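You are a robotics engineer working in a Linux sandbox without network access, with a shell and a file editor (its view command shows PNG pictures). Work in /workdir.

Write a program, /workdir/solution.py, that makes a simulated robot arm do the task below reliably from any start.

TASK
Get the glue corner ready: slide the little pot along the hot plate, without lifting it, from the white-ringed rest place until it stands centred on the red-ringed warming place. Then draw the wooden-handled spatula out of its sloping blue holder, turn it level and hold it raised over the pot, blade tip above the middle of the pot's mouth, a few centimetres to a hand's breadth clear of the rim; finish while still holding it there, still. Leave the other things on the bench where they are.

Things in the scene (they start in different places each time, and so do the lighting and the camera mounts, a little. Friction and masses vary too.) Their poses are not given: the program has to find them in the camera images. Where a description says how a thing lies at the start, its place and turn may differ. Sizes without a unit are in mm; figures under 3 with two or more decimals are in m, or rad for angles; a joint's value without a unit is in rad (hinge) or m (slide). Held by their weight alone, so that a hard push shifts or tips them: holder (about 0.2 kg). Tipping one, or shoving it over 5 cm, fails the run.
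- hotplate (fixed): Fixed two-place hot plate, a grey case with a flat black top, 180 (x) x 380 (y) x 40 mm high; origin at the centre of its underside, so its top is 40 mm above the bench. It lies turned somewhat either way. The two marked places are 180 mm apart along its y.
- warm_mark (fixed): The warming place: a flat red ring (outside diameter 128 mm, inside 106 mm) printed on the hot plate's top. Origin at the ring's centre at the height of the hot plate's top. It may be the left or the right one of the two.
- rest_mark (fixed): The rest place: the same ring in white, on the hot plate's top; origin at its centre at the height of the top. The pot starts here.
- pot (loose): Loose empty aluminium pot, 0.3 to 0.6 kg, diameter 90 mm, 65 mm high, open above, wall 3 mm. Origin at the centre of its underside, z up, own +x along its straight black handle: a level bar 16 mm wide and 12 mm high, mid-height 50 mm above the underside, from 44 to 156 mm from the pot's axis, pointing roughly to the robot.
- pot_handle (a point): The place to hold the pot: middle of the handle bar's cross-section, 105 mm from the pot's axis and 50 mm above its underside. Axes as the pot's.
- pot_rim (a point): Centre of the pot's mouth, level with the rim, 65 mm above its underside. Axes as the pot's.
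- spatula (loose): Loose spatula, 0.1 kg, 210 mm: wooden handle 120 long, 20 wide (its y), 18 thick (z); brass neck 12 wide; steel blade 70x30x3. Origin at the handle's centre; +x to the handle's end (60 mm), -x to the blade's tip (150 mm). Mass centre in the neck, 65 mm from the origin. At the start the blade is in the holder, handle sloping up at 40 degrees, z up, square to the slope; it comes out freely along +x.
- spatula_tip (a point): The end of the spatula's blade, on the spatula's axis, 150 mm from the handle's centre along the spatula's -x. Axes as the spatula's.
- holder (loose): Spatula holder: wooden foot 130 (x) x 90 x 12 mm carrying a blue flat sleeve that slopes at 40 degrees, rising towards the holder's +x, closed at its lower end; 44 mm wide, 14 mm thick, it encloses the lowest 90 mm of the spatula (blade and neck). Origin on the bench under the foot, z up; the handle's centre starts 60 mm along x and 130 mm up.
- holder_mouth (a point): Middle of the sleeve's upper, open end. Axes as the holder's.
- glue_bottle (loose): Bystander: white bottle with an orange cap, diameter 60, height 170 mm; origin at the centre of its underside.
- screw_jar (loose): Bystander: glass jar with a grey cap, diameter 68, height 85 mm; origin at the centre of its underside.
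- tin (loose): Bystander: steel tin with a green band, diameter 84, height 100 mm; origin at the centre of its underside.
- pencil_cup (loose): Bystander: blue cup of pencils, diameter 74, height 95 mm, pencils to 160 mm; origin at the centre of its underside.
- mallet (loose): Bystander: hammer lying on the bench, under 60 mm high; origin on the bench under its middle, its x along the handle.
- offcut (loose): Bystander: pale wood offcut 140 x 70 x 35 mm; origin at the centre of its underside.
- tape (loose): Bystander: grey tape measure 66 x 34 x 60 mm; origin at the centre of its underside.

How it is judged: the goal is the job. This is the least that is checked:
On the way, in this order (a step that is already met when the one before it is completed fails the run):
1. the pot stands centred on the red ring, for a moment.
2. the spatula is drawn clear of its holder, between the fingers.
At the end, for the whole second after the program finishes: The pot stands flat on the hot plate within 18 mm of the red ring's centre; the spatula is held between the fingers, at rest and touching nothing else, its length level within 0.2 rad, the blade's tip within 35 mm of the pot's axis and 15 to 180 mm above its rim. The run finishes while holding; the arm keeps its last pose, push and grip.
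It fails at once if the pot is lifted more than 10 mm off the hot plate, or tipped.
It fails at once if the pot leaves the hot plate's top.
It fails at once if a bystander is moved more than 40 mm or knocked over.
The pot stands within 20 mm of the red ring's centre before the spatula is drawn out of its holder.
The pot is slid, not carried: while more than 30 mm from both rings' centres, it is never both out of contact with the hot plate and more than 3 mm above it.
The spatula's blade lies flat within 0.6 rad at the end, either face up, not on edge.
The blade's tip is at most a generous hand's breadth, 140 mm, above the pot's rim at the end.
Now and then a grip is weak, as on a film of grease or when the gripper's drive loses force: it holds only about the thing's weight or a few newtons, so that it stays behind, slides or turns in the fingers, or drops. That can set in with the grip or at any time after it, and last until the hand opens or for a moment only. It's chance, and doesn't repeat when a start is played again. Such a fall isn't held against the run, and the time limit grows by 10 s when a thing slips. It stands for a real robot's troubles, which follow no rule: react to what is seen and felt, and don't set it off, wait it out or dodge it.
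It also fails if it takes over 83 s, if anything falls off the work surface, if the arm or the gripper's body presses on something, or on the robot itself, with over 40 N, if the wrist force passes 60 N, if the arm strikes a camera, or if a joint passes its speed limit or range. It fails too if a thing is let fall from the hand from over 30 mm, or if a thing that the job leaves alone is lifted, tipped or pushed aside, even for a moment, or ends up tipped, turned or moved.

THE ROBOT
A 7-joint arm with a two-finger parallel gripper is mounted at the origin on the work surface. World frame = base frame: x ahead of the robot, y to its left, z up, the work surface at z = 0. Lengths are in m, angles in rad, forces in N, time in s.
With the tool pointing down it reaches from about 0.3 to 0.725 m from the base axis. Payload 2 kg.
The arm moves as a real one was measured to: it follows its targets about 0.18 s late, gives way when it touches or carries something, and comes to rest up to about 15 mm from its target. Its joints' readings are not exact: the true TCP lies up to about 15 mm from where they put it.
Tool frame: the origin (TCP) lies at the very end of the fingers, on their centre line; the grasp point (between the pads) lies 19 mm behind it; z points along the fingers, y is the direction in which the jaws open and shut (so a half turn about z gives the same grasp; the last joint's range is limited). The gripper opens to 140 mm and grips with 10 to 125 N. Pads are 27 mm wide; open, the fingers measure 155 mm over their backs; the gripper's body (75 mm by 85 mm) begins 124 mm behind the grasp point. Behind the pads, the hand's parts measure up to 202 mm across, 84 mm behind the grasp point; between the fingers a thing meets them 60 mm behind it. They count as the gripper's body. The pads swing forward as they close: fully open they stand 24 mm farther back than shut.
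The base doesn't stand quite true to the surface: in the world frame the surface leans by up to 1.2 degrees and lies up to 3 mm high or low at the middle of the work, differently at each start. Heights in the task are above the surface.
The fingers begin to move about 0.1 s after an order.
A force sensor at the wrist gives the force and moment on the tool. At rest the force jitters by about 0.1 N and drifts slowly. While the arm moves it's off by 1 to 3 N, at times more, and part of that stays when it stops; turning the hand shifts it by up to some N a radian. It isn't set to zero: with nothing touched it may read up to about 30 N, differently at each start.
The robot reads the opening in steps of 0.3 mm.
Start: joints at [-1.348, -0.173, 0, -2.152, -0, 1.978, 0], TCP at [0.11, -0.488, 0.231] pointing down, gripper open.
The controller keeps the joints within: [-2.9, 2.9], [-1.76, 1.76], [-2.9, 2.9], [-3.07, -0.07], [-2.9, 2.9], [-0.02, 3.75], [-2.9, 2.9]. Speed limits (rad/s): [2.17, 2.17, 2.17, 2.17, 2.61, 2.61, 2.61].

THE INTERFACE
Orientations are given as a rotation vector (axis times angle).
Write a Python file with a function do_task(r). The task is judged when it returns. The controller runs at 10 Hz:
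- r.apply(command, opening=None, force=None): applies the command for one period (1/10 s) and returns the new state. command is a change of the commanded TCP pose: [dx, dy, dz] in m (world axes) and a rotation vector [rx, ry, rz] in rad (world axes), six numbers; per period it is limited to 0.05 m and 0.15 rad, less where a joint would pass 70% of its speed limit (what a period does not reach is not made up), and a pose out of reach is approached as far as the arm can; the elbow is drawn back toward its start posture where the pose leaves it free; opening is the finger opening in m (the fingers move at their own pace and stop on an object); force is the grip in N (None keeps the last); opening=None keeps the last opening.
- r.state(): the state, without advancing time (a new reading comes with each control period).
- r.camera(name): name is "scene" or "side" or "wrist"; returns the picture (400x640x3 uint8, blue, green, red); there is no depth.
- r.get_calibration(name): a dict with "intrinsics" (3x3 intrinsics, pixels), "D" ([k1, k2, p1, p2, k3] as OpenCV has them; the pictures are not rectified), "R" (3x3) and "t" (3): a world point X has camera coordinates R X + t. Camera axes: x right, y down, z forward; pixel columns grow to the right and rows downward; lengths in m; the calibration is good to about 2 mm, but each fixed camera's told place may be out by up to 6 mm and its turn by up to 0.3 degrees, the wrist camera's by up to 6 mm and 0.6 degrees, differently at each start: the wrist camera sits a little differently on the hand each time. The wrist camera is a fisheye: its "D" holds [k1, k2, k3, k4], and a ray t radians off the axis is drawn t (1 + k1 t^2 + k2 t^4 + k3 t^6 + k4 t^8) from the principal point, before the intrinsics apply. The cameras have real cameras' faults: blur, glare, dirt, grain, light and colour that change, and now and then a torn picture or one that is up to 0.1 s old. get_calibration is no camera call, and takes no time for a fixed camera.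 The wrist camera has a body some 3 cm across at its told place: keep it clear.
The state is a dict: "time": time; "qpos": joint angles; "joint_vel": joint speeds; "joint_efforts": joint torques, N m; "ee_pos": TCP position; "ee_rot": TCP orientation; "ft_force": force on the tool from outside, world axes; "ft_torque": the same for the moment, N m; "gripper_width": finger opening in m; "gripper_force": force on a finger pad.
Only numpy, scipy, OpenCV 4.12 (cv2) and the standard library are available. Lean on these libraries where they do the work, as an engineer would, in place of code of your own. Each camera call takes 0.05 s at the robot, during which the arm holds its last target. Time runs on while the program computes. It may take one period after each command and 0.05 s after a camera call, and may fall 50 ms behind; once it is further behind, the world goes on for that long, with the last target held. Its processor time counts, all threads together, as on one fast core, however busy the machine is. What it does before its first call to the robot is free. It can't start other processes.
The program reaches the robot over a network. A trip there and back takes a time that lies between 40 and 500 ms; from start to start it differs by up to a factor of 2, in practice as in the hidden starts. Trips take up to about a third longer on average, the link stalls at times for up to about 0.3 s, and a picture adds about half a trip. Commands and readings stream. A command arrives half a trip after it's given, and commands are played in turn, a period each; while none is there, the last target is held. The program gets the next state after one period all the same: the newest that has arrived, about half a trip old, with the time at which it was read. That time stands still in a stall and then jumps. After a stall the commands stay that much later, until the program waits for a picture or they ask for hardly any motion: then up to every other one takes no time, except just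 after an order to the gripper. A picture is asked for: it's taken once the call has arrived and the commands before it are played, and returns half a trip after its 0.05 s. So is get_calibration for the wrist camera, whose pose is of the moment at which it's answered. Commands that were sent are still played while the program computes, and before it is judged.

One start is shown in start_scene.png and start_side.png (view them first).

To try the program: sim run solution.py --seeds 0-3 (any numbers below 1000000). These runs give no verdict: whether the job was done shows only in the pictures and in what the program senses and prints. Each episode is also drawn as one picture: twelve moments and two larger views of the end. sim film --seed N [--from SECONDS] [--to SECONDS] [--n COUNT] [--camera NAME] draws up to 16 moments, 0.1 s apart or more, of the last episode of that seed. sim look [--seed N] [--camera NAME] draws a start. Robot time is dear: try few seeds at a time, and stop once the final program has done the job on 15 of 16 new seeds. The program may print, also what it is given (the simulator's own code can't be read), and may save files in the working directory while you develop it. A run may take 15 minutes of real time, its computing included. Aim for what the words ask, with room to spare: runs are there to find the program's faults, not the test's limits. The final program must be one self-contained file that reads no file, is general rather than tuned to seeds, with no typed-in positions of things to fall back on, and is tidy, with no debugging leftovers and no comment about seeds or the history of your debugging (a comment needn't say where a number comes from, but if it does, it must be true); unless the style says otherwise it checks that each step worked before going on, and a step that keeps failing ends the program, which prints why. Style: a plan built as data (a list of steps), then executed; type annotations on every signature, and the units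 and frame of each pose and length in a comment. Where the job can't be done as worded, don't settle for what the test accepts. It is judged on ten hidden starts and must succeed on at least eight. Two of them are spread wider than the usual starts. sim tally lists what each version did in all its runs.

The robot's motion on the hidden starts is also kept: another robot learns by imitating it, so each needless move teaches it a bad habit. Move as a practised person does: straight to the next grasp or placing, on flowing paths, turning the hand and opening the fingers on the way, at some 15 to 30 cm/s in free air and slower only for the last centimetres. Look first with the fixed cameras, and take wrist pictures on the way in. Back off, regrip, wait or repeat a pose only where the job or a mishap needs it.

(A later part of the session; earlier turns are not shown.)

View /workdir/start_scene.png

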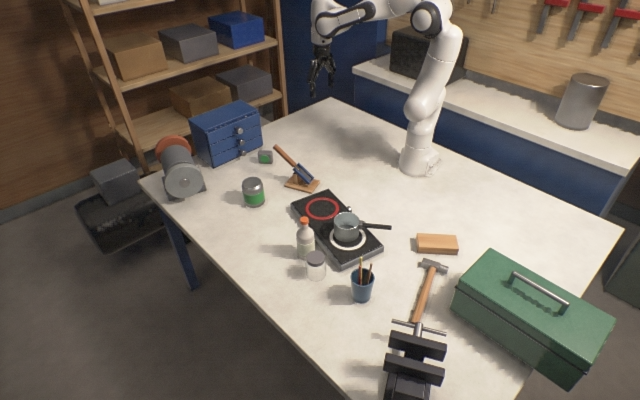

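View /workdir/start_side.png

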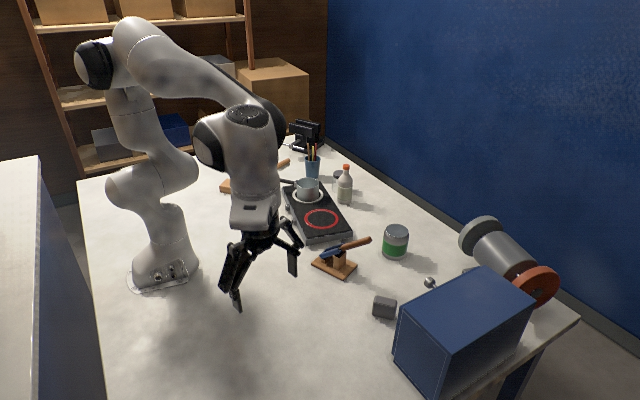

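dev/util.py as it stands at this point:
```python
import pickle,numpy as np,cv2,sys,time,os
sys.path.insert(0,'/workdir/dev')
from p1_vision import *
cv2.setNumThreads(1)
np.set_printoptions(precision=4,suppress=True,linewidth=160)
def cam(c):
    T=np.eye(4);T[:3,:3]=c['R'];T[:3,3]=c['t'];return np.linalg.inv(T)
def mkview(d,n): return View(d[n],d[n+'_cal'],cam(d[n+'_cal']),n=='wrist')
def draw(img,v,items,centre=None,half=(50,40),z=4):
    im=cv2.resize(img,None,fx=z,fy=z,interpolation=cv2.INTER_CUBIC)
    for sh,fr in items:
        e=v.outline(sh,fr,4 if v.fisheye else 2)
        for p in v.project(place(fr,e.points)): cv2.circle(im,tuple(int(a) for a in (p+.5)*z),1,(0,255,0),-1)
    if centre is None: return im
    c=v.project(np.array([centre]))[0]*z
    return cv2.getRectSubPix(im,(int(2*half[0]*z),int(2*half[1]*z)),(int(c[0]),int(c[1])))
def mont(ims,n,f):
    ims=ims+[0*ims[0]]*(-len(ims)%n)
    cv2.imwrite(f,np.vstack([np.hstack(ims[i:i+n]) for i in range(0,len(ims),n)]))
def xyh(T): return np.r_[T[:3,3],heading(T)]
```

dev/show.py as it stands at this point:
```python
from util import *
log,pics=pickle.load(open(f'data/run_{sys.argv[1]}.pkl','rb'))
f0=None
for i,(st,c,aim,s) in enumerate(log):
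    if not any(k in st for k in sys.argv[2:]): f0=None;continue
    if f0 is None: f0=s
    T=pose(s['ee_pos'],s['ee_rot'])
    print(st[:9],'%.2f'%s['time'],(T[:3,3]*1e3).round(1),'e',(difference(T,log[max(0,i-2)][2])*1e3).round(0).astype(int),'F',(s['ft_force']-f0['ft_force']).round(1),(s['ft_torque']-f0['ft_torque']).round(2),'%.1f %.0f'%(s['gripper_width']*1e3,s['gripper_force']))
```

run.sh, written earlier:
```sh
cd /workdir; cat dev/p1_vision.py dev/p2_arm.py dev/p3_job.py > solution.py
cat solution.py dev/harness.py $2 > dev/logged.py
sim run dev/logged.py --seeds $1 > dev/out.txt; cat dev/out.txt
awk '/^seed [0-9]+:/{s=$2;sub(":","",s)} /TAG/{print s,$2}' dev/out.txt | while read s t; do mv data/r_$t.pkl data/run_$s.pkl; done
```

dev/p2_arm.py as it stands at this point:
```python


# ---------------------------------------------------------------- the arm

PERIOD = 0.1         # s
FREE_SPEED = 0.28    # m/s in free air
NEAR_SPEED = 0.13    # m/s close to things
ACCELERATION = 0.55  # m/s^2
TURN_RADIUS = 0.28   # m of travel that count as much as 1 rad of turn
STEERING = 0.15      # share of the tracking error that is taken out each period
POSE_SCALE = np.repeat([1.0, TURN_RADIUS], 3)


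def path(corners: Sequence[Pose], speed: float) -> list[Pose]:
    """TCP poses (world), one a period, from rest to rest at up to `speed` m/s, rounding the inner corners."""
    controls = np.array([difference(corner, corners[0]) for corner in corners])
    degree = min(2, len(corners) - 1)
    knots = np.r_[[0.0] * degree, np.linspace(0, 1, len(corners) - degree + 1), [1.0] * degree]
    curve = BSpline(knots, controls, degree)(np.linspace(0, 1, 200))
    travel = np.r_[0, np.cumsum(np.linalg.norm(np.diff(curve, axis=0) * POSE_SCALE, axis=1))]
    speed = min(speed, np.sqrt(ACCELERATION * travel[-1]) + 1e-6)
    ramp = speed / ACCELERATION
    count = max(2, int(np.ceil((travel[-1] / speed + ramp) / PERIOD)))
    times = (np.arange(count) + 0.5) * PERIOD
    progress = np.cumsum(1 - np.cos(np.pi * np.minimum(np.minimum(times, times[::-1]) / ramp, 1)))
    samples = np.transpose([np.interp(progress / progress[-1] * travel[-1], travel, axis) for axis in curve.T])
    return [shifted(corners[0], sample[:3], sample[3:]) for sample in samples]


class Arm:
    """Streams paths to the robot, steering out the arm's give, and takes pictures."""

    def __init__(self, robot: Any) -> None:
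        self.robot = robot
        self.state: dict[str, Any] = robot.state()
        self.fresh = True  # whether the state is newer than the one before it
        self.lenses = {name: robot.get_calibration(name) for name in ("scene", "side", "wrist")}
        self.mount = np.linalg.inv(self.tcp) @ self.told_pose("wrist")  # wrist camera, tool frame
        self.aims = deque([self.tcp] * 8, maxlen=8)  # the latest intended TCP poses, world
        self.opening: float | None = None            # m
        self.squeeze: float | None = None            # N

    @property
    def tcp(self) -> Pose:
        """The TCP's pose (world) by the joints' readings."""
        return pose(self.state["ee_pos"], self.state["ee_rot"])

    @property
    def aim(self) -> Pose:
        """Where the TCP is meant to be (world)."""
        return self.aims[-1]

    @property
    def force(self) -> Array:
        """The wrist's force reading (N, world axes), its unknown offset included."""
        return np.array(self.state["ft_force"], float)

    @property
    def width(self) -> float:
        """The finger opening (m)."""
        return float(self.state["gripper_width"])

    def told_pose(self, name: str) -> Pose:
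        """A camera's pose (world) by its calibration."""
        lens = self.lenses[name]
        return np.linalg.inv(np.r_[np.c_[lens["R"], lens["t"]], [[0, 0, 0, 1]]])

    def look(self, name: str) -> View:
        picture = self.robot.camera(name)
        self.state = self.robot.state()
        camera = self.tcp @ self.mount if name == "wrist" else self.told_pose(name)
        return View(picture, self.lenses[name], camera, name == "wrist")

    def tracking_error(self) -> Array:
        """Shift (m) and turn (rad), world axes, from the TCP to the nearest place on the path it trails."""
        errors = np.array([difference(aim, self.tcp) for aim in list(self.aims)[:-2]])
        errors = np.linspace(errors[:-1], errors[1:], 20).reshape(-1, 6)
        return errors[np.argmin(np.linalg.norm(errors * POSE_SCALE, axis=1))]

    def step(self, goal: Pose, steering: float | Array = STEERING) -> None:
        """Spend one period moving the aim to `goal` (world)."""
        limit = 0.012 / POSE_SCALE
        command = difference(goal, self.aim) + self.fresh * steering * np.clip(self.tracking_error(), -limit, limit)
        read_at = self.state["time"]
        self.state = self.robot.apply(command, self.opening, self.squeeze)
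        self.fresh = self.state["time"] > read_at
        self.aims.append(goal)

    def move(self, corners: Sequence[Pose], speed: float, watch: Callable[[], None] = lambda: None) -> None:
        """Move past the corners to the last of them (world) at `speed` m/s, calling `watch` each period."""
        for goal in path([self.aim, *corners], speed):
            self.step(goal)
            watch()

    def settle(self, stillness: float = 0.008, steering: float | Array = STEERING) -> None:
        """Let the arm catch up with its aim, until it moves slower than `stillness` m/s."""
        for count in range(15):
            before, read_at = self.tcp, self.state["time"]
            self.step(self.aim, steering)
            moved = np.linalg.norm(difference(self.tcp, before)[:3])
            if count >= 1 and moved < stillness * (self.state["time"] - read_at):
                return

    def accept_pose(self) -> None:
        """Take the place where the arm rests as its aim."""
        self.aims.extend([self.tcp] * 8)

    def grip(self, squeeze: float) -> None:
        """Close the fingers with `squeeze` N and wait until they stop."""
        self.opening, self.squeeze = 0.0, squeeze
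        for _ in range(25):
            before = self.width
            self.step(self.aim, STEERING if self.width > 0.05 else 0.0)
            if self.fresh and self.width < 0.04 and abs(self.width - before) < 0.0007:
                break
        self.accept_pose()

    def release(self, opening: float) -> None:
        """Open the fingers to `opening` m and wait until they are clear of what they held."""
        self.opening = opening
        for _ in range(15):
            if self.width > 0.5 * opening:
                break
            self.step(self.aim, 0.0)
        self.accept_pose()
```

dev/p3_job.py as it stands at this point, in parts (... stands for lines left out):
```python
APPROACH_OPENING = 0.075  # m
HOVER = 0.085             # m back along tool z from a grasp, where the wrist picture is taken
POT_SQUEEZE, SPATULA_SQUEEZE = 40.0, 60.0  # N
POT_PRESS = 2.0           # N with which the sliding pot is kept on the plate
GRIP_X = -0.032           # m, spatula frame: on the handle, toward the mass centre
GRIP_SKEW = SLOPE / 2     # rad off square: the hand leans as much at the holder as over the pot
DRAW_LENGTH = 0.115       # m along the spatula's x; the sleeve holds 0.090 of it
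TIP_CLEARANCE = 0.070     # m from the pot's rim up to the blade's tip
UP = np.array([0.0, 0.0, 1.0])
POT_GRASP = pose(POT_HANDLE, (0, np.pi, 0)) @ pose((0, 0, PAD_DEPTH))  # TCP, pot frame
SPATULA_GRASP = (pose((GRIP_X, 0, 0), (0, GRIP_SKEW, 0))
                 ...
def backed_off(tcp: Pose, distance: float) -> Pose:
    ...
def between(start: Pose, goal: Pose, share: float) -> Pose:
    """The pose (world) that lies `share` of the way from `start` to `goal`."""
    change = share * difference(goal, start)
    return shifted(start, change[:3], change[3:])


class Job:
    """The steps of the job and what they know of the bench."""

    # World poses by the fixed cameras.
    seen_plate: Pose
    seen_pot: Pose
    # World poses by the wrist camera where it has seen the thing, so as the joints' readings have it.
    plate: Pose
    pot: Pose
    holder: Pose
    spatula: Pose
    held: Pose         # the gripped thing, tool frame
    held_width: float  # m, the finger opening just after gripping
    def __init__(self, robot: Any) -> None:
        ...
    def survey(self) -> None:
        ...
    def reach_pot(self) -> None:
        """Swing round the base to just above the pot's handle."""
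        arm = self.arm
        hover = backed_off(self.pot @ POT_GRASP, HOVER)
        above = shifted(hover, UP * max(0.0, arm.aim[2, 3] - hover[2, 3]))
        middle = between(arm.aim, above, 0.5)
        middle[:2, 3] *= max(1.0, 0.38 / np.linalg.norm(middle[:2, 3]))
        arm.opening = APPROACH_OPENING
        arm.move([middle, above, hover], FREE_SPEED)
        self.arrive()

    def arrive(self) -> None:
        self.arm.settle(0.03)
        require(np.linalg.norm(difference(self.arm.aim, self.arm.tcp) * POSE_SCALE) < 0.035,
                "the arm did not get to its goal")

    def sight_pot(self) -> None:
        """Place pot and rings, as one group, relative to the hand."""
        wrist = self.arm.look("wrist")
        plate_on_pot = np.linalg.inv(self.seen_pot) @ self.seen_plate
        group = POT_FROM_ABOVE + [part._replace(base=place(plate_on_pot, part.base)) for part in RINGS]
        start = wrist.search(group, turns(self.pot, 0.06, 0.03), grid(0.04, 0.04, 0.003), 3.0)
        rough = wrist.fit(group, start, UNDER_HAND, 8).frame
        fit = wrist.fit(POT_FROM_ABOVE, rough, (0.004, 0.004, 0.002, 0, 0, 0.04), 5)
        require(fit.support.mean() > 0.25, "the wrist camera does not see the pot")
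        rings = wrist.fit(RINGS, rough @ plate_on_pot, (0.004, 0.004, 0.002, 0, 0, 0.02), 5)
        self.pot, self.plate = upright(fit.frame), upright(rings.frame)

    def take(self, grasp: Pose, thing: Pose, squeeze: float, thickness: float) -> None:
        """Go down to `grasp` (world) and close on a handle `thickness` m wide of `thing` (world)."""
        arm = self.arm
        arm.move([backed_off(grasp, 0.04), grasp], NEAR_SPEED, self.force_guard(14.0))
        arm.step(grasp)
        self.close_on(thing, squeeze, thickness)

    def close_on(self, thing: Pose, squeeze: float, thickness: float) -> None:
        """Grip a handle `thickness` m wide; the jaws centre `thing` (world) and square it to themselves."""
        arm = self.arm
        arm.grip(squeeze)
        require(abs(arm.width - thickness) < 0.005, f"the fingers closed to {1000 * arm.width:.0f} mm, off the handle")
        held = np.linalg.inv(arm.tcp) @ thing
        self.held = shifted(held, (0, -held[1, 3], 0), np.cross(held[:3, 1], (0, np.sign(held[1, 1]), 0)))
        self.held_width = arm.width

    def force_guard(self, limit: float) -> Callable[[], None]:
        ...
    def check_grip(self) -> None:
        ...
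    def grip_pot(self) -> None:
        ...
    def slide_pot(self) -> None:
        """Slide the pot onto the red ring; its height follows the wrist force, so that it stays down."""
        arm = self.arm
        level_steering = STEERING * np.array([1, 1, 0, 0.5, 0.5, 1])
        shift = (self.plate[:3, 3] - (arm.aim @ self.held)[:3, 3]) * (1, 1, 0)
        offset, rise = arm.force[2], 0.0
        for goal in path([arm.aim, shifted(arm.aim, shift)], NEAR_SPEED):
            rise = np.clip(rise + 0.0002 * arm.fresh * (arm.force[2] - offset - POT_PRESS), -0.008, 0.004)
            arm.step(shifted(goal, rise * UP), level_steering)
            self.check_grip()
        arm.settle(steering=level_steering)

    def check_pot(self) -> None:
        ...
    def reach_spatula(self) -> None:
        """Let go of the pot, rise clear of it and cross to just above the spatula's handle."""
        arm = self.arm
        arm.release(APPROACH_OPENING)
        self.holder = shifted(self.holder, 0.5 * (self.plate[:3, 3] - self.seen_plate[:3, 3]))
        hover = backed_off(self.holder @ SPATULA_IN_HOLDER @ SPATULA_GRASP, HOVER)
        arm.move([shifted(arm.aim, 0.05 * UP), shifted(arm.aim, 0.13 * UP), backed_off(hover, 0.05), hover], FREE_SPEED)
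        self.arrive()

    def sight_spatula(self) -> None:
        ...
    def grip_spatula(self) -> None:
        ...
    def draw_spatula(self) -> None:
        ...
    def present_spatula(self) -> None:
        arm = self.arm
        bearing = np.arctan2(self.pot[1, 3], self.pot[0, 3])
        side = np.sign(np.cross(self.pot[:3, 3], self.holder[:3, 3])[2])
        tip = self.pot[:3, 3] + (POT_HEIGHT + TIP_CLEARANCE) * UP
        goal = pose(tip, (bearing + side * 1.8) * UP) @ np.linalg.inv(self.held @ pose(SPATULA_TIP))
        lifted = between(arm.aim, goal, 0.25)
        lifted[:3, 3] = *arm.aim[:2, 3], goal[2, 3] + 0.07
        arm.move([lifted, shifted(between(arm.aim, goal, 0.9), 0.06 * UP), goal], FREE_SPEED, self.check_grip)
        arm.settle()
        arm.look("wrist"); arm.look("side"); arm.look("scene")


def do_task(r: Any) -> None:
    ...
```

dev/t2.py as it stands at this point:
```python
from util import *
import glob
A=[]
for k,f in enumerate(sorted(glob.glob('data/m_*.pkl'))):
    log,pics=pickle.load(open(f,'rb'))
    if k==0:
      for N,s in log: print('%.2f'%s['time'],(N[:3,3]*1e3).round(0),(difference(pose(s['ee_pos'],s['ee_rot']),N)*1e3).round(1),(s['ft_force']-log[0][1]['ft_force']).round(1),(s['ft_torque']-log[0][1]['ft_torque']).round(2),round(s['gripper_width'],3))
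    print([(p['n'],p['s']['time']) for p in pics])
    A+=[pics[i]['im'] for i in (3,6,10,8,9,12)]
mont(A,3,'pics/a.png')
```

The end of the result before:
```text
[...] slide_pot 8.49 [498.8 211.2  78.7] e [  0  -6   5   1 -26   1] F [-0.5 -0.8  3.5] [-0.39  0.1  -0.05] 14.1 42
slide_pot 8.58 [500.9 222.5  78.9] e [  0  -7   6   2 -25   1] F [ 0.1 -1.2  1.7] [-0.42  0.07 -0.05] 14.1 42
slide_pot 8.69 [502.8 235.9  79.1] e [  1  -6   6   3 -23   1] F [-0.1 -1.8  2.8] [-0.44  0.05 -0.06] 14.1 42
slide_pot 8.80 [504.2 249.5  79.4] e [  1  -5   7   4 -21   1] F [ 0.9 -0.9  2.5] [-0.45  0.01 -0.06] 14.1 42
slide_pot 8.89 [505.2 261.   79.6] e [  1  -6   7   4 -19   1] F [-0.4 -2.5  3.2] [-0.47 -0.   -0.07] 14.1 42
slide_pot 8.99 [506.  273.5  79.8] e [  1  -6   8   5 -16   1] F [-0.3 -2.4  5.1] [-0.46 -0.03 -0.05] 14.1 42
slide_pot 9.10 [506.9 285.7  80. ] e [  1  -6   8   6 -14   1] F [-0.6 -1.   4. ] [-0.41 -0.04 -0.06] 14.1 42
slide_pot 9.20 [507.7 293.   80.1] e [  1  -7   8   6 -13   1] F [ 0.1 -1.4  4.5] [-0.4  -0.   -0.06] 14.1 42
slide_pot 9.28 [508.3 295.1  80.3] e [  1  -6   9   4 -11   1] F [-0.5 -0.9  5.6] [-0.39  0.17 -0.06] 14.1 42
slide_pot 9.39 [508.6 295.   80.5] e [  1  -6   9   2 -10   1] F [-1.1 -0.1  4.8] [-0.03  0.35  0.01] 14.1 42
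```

```bash
cd /workdir; python3 - <<'E'
p='dev/p2_arm.py';s=open(p).read()
s=s.replace("STEERING = 0.15 ","STEERING = 0.22 ")
a=s.index("    def settle");b=s.index("    def accept_pose")
s=s[:a]+'''    def settle(self, tolerance: float, stillness: float, steering: float | Array = STEERING) -> None:
        """Let the TCP get within `tolerance` m of its aim, on the steered axes, and under `stillness` m/s."""
        for count in range(15):
            before, read_at = self.tcp, self.state["time"]
            self.step(self.aim, steering)
            moved = np.linalg.norm(difference(self.tcp, before)[:3])
            error = np.linalg.norm((difference(self.aim, self.tcp) * np.sign(steering))[:3])
            if count >= 1 and moved < stillness * (self.state["time"] - read_at):
                self.aims.extend([self.aim] * 8)
                if error < tolerance:
                    return
        require(error < tolerance + 0.01, f"the arm stays {1000 * error:.0f} mm from its goal")

'''+s[b:]
open(p,'w').write(s)
p='dev/p3_job.py';s=open(p).read()
a=s.index("    def arrive");b=s.index("    def sight_pot")
s=s[:a]+s[b:]
s=s.replace("self.arrive()","arm.settle(0.02, 0.03)").replace("        arm.step(grasp)\n","        arm.settle(0.004, 0.04)\n")
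s=s.replace("arm.settle(steering=level_steering)","arm.settle(0.003, 0.025, level_steering)").replace("arm.settle()","arm.settle(0.005, 0.015)")
s=s.replace("[1, 1, 0, 0.5, 0.5, 1]","[1, 1, 0, 1, 1, 1]").replace("offset, rise = arm.force[2], 0.0","offset, rise = self.free_force[2], 0.0").replace("        arm.grip(squeeze)","        self.free_force = arm.force\n        arm.grip(squeeze)").replace("-0.008, 0.004","-0.006, 0.003")
s=s.replace("    held_width:","    free_force: Array  # N, world axes: the wrist's reading just before gripping\n    held_width:")
open(p,'w').write(s)
E
cat > dev/fits.py <<'E'
from util import *
def shp(l): return [Box(*p) if len(p)==4 else Cylinder(*p) for p in l]
if __name__=='__main__':
  A=[]
  for s in sys.argv[1].split(','):
    log,pics=pickle.load(open(f'data/run_{s}.pkl','rb'))
    for p in pics:
        if not any(k in p['step'] for k in sys.argv[3:]):continue
        v=View(p['im'],p['cal'],p['cam'],p['fe']);last={}
        for sh,fr,su in p['fits']: last[str(sh[0])+str(len(sh))]=(shp(sh),fr);print(s,p['step'],len(sh),xyh(fr),su.round(2))
        it=[x for x in last.values() if len(x[0])<6]
        if p['fe'] or not it: im=draw(p['im'],v,it,z=1)
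        else: im=draw(p['im'],v,it,it[-1][1][:3,3],(80,50),4)
        cv2.putText(im,f"{s} {p['step']} {p['s']['time']:.1f}",(5,20),0,.6,(0,255,255),2);A.append(im)
  mont(A,int(sys.argv[2]),'pics/a.png')
E
bash dev/run.sh 0-2; python3 dev/show.py 1 grip slide draw pres; python3 dev/fits.py 0,1,2 4 sight check draw pres
```

View /workdir/pics/a.png

```text
seed 0: ran (23.42 s, 0.81 s of it while the program computed)
  peaks (forces smoothed over 0.04 s; joint_speed as a share of its limit): {'wrist_N': 4.21, 'joint_speed': 0.31}
  printed:
    pot: 8 mm from the red ring's centre
    TAG 18483c0c
seed 1: ran (23.49 s, 0.85 s of it while the program computed)
  peaks (forces smoothed over 0.04 s; joint_speed as a share of its limit): {'wrist_N': 3.84, 'joint_speed': 0.32}
  printed:
    pot: 3 mm from the red ring's centre
    TAG 1a25cd83
seed 2: ran (24.22 s, 0.89 s of it while the program computed)
  peaks (forces smoothed over 0.04 s; joint_speed as a share of its limit): {'wrist_N': 3.82, 'joint_speed': 0.32}
  printed:
    pot: 6 mm from the red ring's centre
    TAG 18d9f697
seed 0 drawn, picture: /workdir/pics/film_30_0.png
seed 1 drawn, picture: /workdir/pics/film_30_1.png
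seed 2 drawn, picture: /workdir/pics/film_30_2.png
3 run
grip_pot 5.09 [446.8  92.4 155.3] e [ 4  3 -1 10 16  1] F [0. 0. 0.] [0. 0. 0.] 75.1 0
grip_pot 5.18 [447.   92.4 155.5] e [ 4  3  0  9 15  1] F [0.2 0.  0.3] [-0.02  0.01 -0.01] 75.1 0
grip_pot 5.28 [448.1  91.6 156. ] e [ 5  2  0  7 11  2] F [ 0.1 -0.1 -0.1] [ 0.02 -0.    0.  ] 75.1 0
grip_pot 5.38 [449.4  89.4 153.7] e [ 6  0 -1  5  4  1] F [-0.1 -0.5 -0. ] [0.02 0.01 0.  ] 75.1 0
grip_pot 5.49 [449.4  85.8 144.7] e [ 6 -1 -1  2 -1  0] F [ 0.6 -0.   0.6] [ 0.    0.02 -0.  ] 75.1 0
grip_pot 5.58 [448.3  82.6 133.4] e [ 5 -1  0  0 -3 -1] F [ 1.   0.1 -0.3] [-0.01  0.04 -0.01] 75.1 0
grip_pot 5.68 [446.7  79.9 119.6] e [ 3 -2 -2 -2 -2 -1] F [ 0.3  0.1 -1.2] [-0.02  0.04  0.  ] 75.1 0
grip_pot 5.79 [444.9  78.1 104.6] e [ 2 -1 -4 -2 -1 -1] F [ 0.1  0.2 -0.9] [-0.01  0.05 -0.  ] 75.1 0
grip_pot 5.88 [443.6  77.4  93.1] e [ 0 -1 -3 -2  0 -1] F [-0.1 -0.1 -0.9] [-0.01  0.05  0.  ] 75.1 0
grip_pot 5.99 [442.2  77.5  82.4] e [-1  0 -1 -1  3 -1] F [-1.2 -1.2 -0.9] [-0.01  0.04 -0.  ] 75.1 0
grip_pot 6.09 [441.5  78.   77.3] e [-2  1  3  0  5  0] F [ 0.4  0.2 -0.8] [0.01 0.04 0.  ] 75.1 0
grip_pot 6.18 [441.7  78.4  76.2] e [-2  1  3  1  5  0] F [-0.  -0.1 -0.6] [ 0.01  0.03 -0.  ] 75.1 0
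grip_pot 6.28 [442.2  78.6  76.5] e [-1  2  4  1  3  0] F [-0.2 -0.1 -0.3] [ 0.    0.04 -0.01] 75.1 0
grip_pot 6.38 [442.7  78.6  76.8] e [-1  2  4  1  2  0] F [-0.5 -0.  -0.5] [ 0.01  0.04 -0.01] 75.1 0
grip_pot 6.48 [443.3  78.3  77.1] e [0 1 4 1 0 0] F [ 0.2 -0.2 -0.6] [ 0.01  0.04 -0.  ] 75.1 0
grip_pot 6.58 [443.8  77.9  77.3] e [ 0  1  4  0 -1  0] F [ 0.2 -0.  -0.1] [ 0.01  0.03 -0.  ] 75.1 0
grip_pot 6.69 [444.   77.4  77. ] e [ 1  0  4  0 -3  0] F [ 0.  -0.3  0.4] [-0.    0.03  0.01] 75.1 0
grip_pot 6.78 [443.9  77.1  76.4] e [ 1  0  4  0 -3  0] F [-0.1  0.  -0.3] [0.   0.04 0.01] 75.1 0
grip_pot 6.89 [443.8  76.8  75.4] e [ 0  0  3 -1 -3  0] F [ 0.3 -0.3 -0.4] [0.   0.04 0.01] 75.1 0
grip_pot 6.98 [443.6  76.7  74.4] e [ 0  0  2 -1 -2  0] F [ 0.4 -0.1 -0.3] [0.01 0.03 0.01] 68.9 0
grip_pot 7.08 [443.4  76.7  73.5] e [ 0  0  1  0 -1  0] F [ 0.3 -0.3 -0.1] [ 0.01  0.03 -0.  ] 44.2 0
grip_pot 7.18 [443.4  76.7  72.7] e [ 0  0  0  0 -1  0] F [-0.3  2.1 -0.7] [ 0.76 -0.   -0.02] 19.2 0
grip_pot 7.28 [443.9  77.   72.8] e [ 0  0  0 -1 -2  0] F [ 0.  -0.3  1.9] [0.05 0.18 0.03] 14.4 41
grip_pot 7.38 [443.9  77.   72.9] e [ 1  0  0  0 -2  0] F [ 0.3 -0.2  0.5] [-0.02  0.   -0.  ] 14.4 41
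slide_pot 7.49 [443.9  77.   72.9] e [ 1  0  0  0 -2  0] F [ 0.2 -0.2  0.4] [-0.02  0.03 -0.  ] 14.4 41
slide_pot 7.58 [443.9  77.   72.9] e [ 1  0  0  0 -2  0] F [ 0.2 -0.6  0.5] [-0.12 -0.01  0.  ] 14.4 41
slide_pot 7.68 [443.9  77.5  72.8] e [ 0  1  0 -1  0 -1] F [ 0.7 -2.9  1.1] [-0.54 -0.05 -0.09] 14.4 41
slide_pot 7.78 [443.3  80.6  72.8] e [ 0  2  0 -2  0 -4] F [ 0.7 -3.2  1.8] [-0.63 -0.04 -0.1 ] 14.4 41
slide_pot 7.88 [441.6  89.7  72.8] e [-1  2  0 -2  0 -5] F [ 0.9 -1.9  0.6] [-0.53 -0.05 -0.09] 14.4 41
slide_pot 7.99 [438.9 102.7  72.8] e [-1  3  1 -2 -1 -4] F [-0.  -1.3  2.9] [-0.46 -0.06 -0.08] 14.4 41
slide_pot 8.09 [435.9 116.   72.7] e [-2  3  1 -2 -2 -2] F [ 0.2 -1.1  1.5] [-0.4  -0.07 -0.08] 14.4 41
slide_pot 8.19 [432.7 129.1  72.7] e [-3  3  1 -3 -4  0] F [ 0.6 -0.   0.8] [-0.38 -0.1  -0.07] 14.4 41
slide_pot 8.28 [429.9 139.5  72.6] e [-3  1  1 -3 -5  1] F [-0.1 -1.4  2.5] [-0.41 -0.12 -0.09] 14.4 41
slide_pot 8.38 [426.4 152.3  72.5] e [-4  1  1 -3 -7  2] F [ 0.1 -1.8  3.3] [-0.46 -0.1  -0.08] 14.4 41
slide_pot 8.48 [423.5 164.2  72.6] e [-5  0  1 -2 -7  1] F [ 1. -1.  1.] [-0.48 -0.04 -0.08] 14.4 41
slide_pot 8.59 [421.4 177.6  72.6] e [-5  1  1 -1 -8  1] F [-0.2 -0.8  1.3] [-0.5  -0.   -0.08] 14.4 41
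slide_pot 8.68 [420.2 189.2  72.6] e [-4  0  1  0 -9  1] F [ 0.5 -1.6  1. ] [-0.51  0.03 -0.09] 14.4 41
slide_pot 8.78 [419.5 200.9  72.6] e [ -2  -1   0   1 -10   1] F [ 0.7 -2.   2.1] [-0.54  0.03 -0.09] 14.4 41
slide_pot 8.88 [418.9 214.8  72.5] e [  0   0   0   3 -11   1] F [-0.  -2.4  2.1] [-0.52  0.04 -0.08] 14.4 41
slide_pot 8.97 [418.7 224.9  72.4] e [  2  -3   0   5 -12   1] F [-0.6 -1.4  2.5] [-0.44  0.03 -0.06] 14.4 41
slide_pot 9.08 [418.7 232.2  72.4] e [  3  -5   1   6 -10   2] F [ 0.5 -1.6  3. ] [-0.5   0.01 -0.07] 14.4 41
slide_pot 9.18 [418.9 234.5  72.6] e [ 4 -4  1  5 -8  1] F [ 0.3 -1.4  3.7] [-0.57  0.05 -0.09] 14.4 41
slide_pot 9.28 [419.1 234.5  72.8] e [ 4 -4  1  5 -5 -1] F [ 0.1 -0.8  3.3] [-0.33  0.1  -0.04] 14.4 41
slide_pot 9.39 [419.1 234.6  72.8] e [ 4 -4  1  4 -3 -1] F [ 0.1 -1.3  3.1] [-0.5  -0.05 -0.05] 14.4 41
slide_pot 9.49 [419.1 234.7  72.9] e [ 4 -3  1  4 -1 -2] F [ 0.6 -1.6  2.9] [-0.55 -0.16 -0.07] 14.4 41
slide_pot 9.58 [419.1 234.9  72.9] e [ 4 -3  1  3 -1 -3] F [ 0.7 -1.5  3.4] [-0.57 -0.22 -0.09] 14.4 41
slide_pot 9.68 [418.9 235.5  72.9] e [ 4 -3  1  3 -1 -3] F [ 1.3 -1.9  3. ] [-0.53 -0.27 -0.08] 14.4 41
slide_pot 9.78 [418.4 236.6  72.9] e [ 3 -2  1  3 -1 -3] F [ 0.8 -2.   3.4] [-0.5  -0.3  -0.09] 14.4 41
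slide_pot 9.89 [417.7 237.9  72.9] e [ 2  0  1  2 -1 -2] F [ 1.  -1.8  2.7] [-0.46 -0.32 -0.07] 14.4 41
grip_spat 13.87 [ 576.  -295.7  173.4] e [ 4  3  1 -9 16  3] F [0. 0. 0.] [0. 0. 0.] 75.1 0
grip_spat 13.96 [ 575.6 -296.8  173.5] e [ 4  2  1 -8 15  3] F [-0.7  0.5  0.2] [0.02 0.02 0.  ] 75.1 0
grip_spat 14.06 [ 575.8 -297.7  173.6] e [ 4  1  1 -5 12  2] F [-0.3  0.1  0.8] [0.05 0.   0.02] 75.1 0
grip_spat 14.16 [ 577.  -300.   171.7] e [ 5 -1  1 -3  5 -1] F [-0.1  0.8  2.3] [ 0.05 -0.    0.02] 75.1 0
grip_spat 14.26 [ 578.6 -303.8  165.4] e [ 5 -1  1  0  0 -1] F [-1.1 -0.9  2.6] [0.02 0.01 0.01] 75.1 0
grip_spat 14.37 [ 580.2 -308.3  154. ] e [ 4 -1  0  2 -1 -1] F [-0.9 -0.3  1.4] [0.01 0.02 0.01] 75.1 0
grip_spat 14.47 [ 581.7 -311.7  141.8] e [ 2 -1 -1  3 -1  0] F [-0.7  2.  -0. ] [0.02 0.03 0.  ] 75.1 0
grip_spat 14.57 [ 583.2 -314.4  129.2] e [ 1  0 -3  3  0  1] F [-1.   0.6 -0.6] [0.03 0.03 0.  ] 75.1 0
grip_spat 14.67 [ 584.6 -316.2  117.1] e [-1  1 -5  3  1  2] F [ 0.2 -0.2  0.5] [0.04 0.03 0.  ] 75.1 0
grip_spat 14.77 [ 585.9 -317.4  105.7] e [-3  3 -5  3  2  3] F [-0.   0.3 -0.7] [0.06 0.05 0.  ] 75.1 0
grip_spat 14.86 [ 587.3 -318.4   97.4] e [-5  4 -2  2  3  4] F [-0.3 -0.1  0.8] [0.07 0.06 0.01] 75.1 0
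grip_spat 14.97 [ 588.9 -319.6   92.2] e [-6  4  0  0  5  4] F [-0.5 -0.5  0. ] [0.06 0.04 0.01] 75.1 0
grip_spat 15.06 [ 590.5 -320.5   91.7] e [-5  3  1  1  3  3] F [-0.2  0.3 -0. ] [0.08 0.04 0.01] 75.1 0
grip_spat 15.16 [ 592.5 -321.6   93.5] e [-3  2  3  1 -1  3] F [-0.6 -0.3  0.2] [0.06 0.02 0.01] 75.1 0
grip_spat 15.26 [ 594.3 -322.6   95.4] e [-1  1  4  1 -6  2] F [-0.3  0.4 -0.2] [0.06 0.03 0.01] 75.1 0
grip_spat 15.36 [ 595.6 -323.1   96.5] e [ 0  1  6  1 -9  1] F [-0.  -0.5  0.4] [0.05 0.02 0.01] 75.1 0
grip_spat 15.47 [ 596.4 -323.2   96.6] e [  1   1   6   3 -10   1] F [-0.4 -0.4  0.4] [0.06 0.04 0.01] 75.1 0
grip_spat 15.53 [ 596.7 -323.1   96.1] e [  1   1   5   4 -10   1] F [-0.5  0.1  0.3] [0.06 0.04 0.  ] 75.1 0
grip_spat 15.66 [ 597.  -322.7   94.5] e [ 2  1  4  6 -9  1] F [-0.8  0.2  0. ] [ 0.06  0.04 -0.  ] 75.1 0
grip_spat 15.76 [ 597.  -322.3   93.1] e [ 2  1  2  8 -8  1] F [-0.5  0.5 -0.2] [0.05 0.04 0.02] 75.1 0
grip_spat 15.87 [ 597.1 -321.9   91.8] e [ 2  2  1 10 -7  2] F [-0.8 -0.5  0.3] [0.05 0.03 0.  ] 75.1 0
grip_spat 15.97 [ 596.8 -322.    90.8] e [ 1  2  0  9 -5  5] F [-0.6 -0.3  0.6] [0.04 0.03 0.  ] 68.9 0
grip_spat 16.07 [ 596.4 -322.3   90.2] e [ 1  1 -1  7 -3  9] F [-0.9 -0.5 -0.1] [0.04 0.03 0.  ] 44.2 0
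grip_spat 16.16 [ 596.1 -322.8   89.9] e [ 1  1 -1  4 -1 12] F [-0.4  0.1  0.5] [-0.01  0.04  0.02] 21.3 0
grip_spat 16.27 [ 596.1 -323.2   90. ] e [ 1  1 -1  1  0 16] F [-0.5  0.7  0.8] [ 0.19 -0.02  0.02] 18.2 59
grip_spat 16.36 [ 596.2 -323.1   90. ] e [ 1  1 -1  0  1 19] F [-0.6  0.3  0.9] [0.16 0.   0.  ] 18.2 59
draw_spat 16.46 [ 596.3 -323.1   90. ] e [ 1  1 -1  0  1 20] F [-0.6  0.2  0.9] [0.18 0.01 0.01] 18.2 59
draw_spat 16.56 [ 596.3 -323.2   90. ] e [ 1  1 -1 -1  1 21] F [-0.7  0.3  0.4] [0.2  0.06 0.02] 18.2 59
draw_spat 16.66 [ 596.7 -323.4   90.3] e [ 1  0  0 -2  0  3] F [-1.4  0.3 -0.6] [0.22 0.21 0.02] 18.2 59
draw_spat 16.76 [ 600.  -325.    92.9] e [ 3 -2  2 -6 -3  3] F [-1.5  0.6 -0.6] [0.19 0.27 0.01] 18.2 59
draw_spat 16.85 [ 605.9 -326.9   98. ] e [  3  -2   2 -10  -6   3] F [-0.3  0.2 -2. ] [0.12 0.24 0.01] 18.2 59
draw_spat 16.97 [ 615.7 -329.6  107.2] e [  4  -2   3 -11  -9   3] F [-1.  -1.2  1.4] [0.09 0.14 0.  ] 18.2 59
draw_spat 17.06 [ 624.  -331.4  115.1] e [  3  -1   3 -11 -10   3] F [-1.1 -0.2 -1.3] [ 0.08  0.13 -0.  ] 18.2 59
draw_spat 17.15 [ 632.  -333.3  122.9] e [  2  -1   4  -9 -10   3] F [ 0.5  1.2 -1. ] [0.08 0.12 0.  ] 18.2 59
draw_spat 17.27 [ 642.  -335.6  132.2] e [ 4  0  5 -6 -8  2] F [-0.7 -1.3 -1.6] [0.07 0.12 0.01] 18.2 59
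draw_spat 17.36 [ 649.9 -337.7  139.2] e [ 3  0  5 -3 -7  2] F [-0.3 -1.3 -2.3] [0.06 0.12 0.01] 18.2 59
draw_spat 17.46 [ 658.5 -340.   146.7] e [ 2  0  4 -1 -4  2] F [-0.  -0.2  0.2] [0.05 0.11 0.  ] 18.2 59
draw_spat 17.52 [ 663.6 -341.5  150.9] e [-1  1  1  0 -3  1] F [ 0.5  0.4 -0.7] [0.05 0.09 0.  ] 18.2 59
present_s 17.80 [ 681.  -347.4  162.7] e [ 7 -2  5  2  1  0] F [-0.1  0.1 -0. ] [0.03 0.03 0.01] 18.2 59
present_s 17.90 [ 682.3 -348.6  161.9] e [ 3 -2 -1  3  2 -1] F [ 0.2  0.3 -0.3] [0.03 0.06 0.01] 18.2 59
present_s 18.00 [ 682.3 -349.2  160.7] e [ 2 -2 -3  4  5 -5] F [-0.7 -0.  -0.8] [0.04 0.11 0.01] 18.2 59
present_s 18.10 [ 681.3 -348.9  161.6] e [  1  -2  -3  10  11 -15] F [ 0.3 -0.3 -1.5] [0.02 0.12 0.01] 18.2 59
present_s 18.20 [ 679.7 -346.9  166.4] e [ -1   0  -1  19  18 -28] F [ 0.3 -0.2 -0.9] [0.01 0.09 0.01] 18.2 59
present_s 18.31 [ 677.4 -342.4  176.1] e [ -3   3   1  30  23 -40] F [ 0.  -0.2 -2. ] [-0.11  0.   -0.  ] 18.2 59
present_s 18.40 [ 675.6 -334.7  186.2] e [ -3   6   1  31  20 -35] F [ 1.4 -2.3 -0.8] [-0.17 -0.1   0.01] 18.2 59
present_s 18.49 [ 674.1 -323.1  195.6] e [ -1   6   0  26  13 -21] F [-1.5 -0.6  1.1] [-0.18 -0.2   0.02] 18.2 59
present_s 18.60 [ 671.6 -305.   204.8] e [  1   9   0  26  11 -18] F [-0.7 -1.2 -0.2] [-0.2  -0.29  0.04] 18.2 59
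present_s 18.70 [ 668. -286.  211.] e [  3  11   0  22   9 -14] F [ 0.6 -2.7  0.3] [-0.19 -0.36  0.06] 18.2 59
present_s 18.80 [ 663.3 -266.1  215.6] e [  5  12   0  18   8 -12] F [ 0.3 -0.8  0. ] [-0.23 -0.39  0.1 ] 18.2 59
present_s 18.90 [ 658.5 -246.2  219.9] e [  6  11   1  15   8 -11] F [ 0.2 -2.7  0.5] [-0.26 -0.44  0.1 ] 18.2 59
present_s 19.00 [ 653.8 -226.5  223.7] e [  8   9   3  11   8 -12] F [-0.5 -0.8 -1.9] [-0.31 -0.55  0.11] 18.2 59
present_s 19.11 [ 647.2 -205.1  226.1] e [  9   9   4   7  11 -16] F [-0.  -2.1 -2.2] [-0.35 -0.61  0.12] 18.2 59
present_s 19.20 [ 640.2 -186.6  226.7] e [  9   5   3  -1  12 -13] F [-0.7 -3.  -0.9] [-0.38 -0.66  0.13] 18.2 59
present_s 19.30 [ 631.3 -166.3  226.2] e [  7   2   3  -9  15 -11] F [ 0.3 -2.8 -2.4] [-0.39 -0.69  0.14] 18.2 59
present_s 19.40 [ 621.7 -145.9  224.8] e [  5   0   2 -18  18  -9] F [ 1.2 -4.1 -1.4] [-0.45 -0.73  0.16] 18.2 59
present_s 19.49 [ 612.9 -126.2  223.1] e [  3  -4   1 -24  18  -3] F [-0.6 -2.2 -1. ] [-0.47 -0.76  0.17] 18.2 59
present_s 19.60 [ 602.7 -101.3  220.7] e [  1  -2  -1 -22  18  -4] F [-0.6 -3.1  0.1] [-0.51 -0.81  0.18] 18.2 59
present_s 19.70 [593.  -77.7 218.3] e [ -2  -2  -2 -17  18  -1] F [-1.7 -4.2 -0. ] [-0.56 -0.84  0.19] 18.2 59
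present_s 19.80 [583.1 -54.1 215.5] e [ -4  -1  -2 -11  19   2] F [ 2.5 -4.4 -1.4] [-0.63 -0.88  0.21] 18.2 59
present_s 19.90 [573.4 -30.5 212.3] e [-7 -1 -2 -5 21  5] F [-0.7 -2.1 -1.5] [-0.7  -0.89  0.23] 18.2 59
present_s 20.01 [565.   -5.5 207.8] e [-8  2 -3  2 19  3] F [-1.1 -3.6 -1.2] [-0.78 -0.93  0.23] 18.2 59
present_s 20.11 [558.5  17.4 202.2] e [-7  2 -4  5 15  4] F [-1.5 -2.2 -2.1] [-0.84 -0.96  0.25] 18.2 59
present_s 20.20 [553.2  38.  195.5] e [-6  0 -4  4  8  7] F [-0.7 -0.4 -0.2] [-0.87 -0.96  0.25] 18.2 59
present_s 20.30 [547.8  58.9 186.1] e [-4 -1 -6  3  3  8] F [-0.9 -2.8 -2.5] [-0.88 -0.98  0.26] 18.2 59
present_s 20.39 [543.5  74.7 176.5] e [-2 -5 -5 -3 -3 17] F [-0.6 -3.4 -1.8] [-0.88 -0.98  0.27] 18.2 59
present_s 20.50 [539.4  86.7 166.2] e [-1 -8 -4 -9 -7 20] F [-0.3 -1.6 -3.2] [-0.93 -0.98  0.28] 18.2 59
present_s 20.59 [537.2  91.1 160.9] e [ -1 -12  -1 -15 -10  23] F [-1.1 -3.5 -2.9] [-0.99 -0.99  0.29] 18.2 59
present_s 20.69 [536.7  92.4 159.1] e [ -1 -13   1 -18 -10  19] F [-0.9 -3.4 -2.1] [-1.06 -1.    0.29] 18.2 59
present_s 20.80 [537.3  92.8 160.2] e [  0 -13   2 -17 -11  13] F [-0.5 -3.8 -2.2] [-1.07 -1.04  0.28] 18.2 59
present_s 20.91 [538.   93.3 162.2] e [  1 -13   4 -16 -12   8] F [-1.3 -3.8 -2.5] [-1.05 -1.01  0.29] 18.2 59
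present_s 21.00 [538.4  94.3 163.7] e [  1 -12   6 -14 -14   4] F [-0.5 -2.8 -1.8] [-1.07 -1.01  0.29] 18.2 59
present_s 21.11 [538.5  96.6 164.5] e [  1 -10   7 -11 -14   1] F [-0.4 -3.1 -2.1] [-1.07 -1.01  0.28] 18.2 59
present_s 21.20 [538.4  99.  164.8] e [  1  -7   7  -9 -13  -1] F [-0.6 -2.7 -3. ] [-1.07 -1.    0.3 ] 18.2 59
present_s 21.30 [538.2 101.8 165. ] e [  1  -4   7  -6 -12  -2] F [-0.3 -2.9 -1.9] [-1.06 -1.01  0.29] 18.2 59
present_s 21.40 [537.7 104.2 165. ] e [  1  -2   7  -4 -10  -2] F [-1.  -3.6 -1.7] [-1.07 -1.01  0.29] 18.2 59
present_s 21.50 [536.8 106.1 164.4] e [ 0  0  6 -2 -8 -2] F [-1.  -3.  -2.2] [-1.07 -1.01  0.29] 18.2 59
present_s 21.60 [535.7 107.3 163.7] e [-1  1  6 -1 -6 -2] F [-1.1 -3.5 -2. ] [-1.08 -1.02  0.3 ] 18.2 59
present_s 21.69 [535.  108.  162.8] e [-2  2  5  0 -4 -2] F [-0.7 -2.9 -1.5] [-1.08 -1.02  0.29] 18.2 59
present_s 21.81 [534.4 108.2 161.3] e [-3  2  3  1 -1 -2] F [-0.4 -2.9 -1.4] [-1.08 -1.03  0.3 ] 18.2 59
0 sight_pot 6 [ 0.5906  0.1062  0.0457 -3.0312] [0.58 0.66 0.46 0.42 0.24 0.24]
0 sight_pot 2 [ 0.5895  0.1064  0.0455 -3.0293] [0.7  0.65]
0 sight_pot 4 [ 0.608   0.3131  0.0471 -1.5595] [0.5  0.39 0.23 0.36]
0 check_pot 2 [ 0.5889  0.3119  0.04   -3.0336] [0.57 0.51]
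0 sight_spatula 3 [ 0.5963 -0.162  -0.0005 -0.3469] [0.8  0.6  0.72]
1 sight_pot 6 [0.5459 0.0542 0.0425 2.9325] [0.66 0.35 0.6  0.66 0.29 0.14]
1 sight_pot 2 [0.5458 0.0538 0.0419 2.919 ] [0.69 0.59]
1 sight_pot 4 [ 0.5172  0.2151  0.0415 -1.4305] [0.63 0.62 0.33 0.25]
1 check_pot 2 [0.517  0.2266 0.04   2.9698] [0.47 0.48]
1 sight_spatula 3 [ 0.5549 -0.3129 -0.0007 -0.2891] [0.8  0.58 0.46]
2 sight_pot 6 [ 0.5462  0.1451  0.0444 -2.3778] [0.32 0.45 0.12 0.13 0.82 0.75]
2 sight_pot 2 [ 0.5439  0.145   0.0432 -2.3656] [0.96 0.53]
2 sight_pot 4 [ 0.5475  0.2096  0.0444 -1.5561] [0.16 0.31 0.82 0.77]
2 check_pot 2 [ 0.5404  0.2174  0.04   -2.3379] [0.71 0.44]
2 sight_spatula 3 [ 0.4122 -0.3511 -0.0082 -1.0119] [0.91 0.61 0.62]
```

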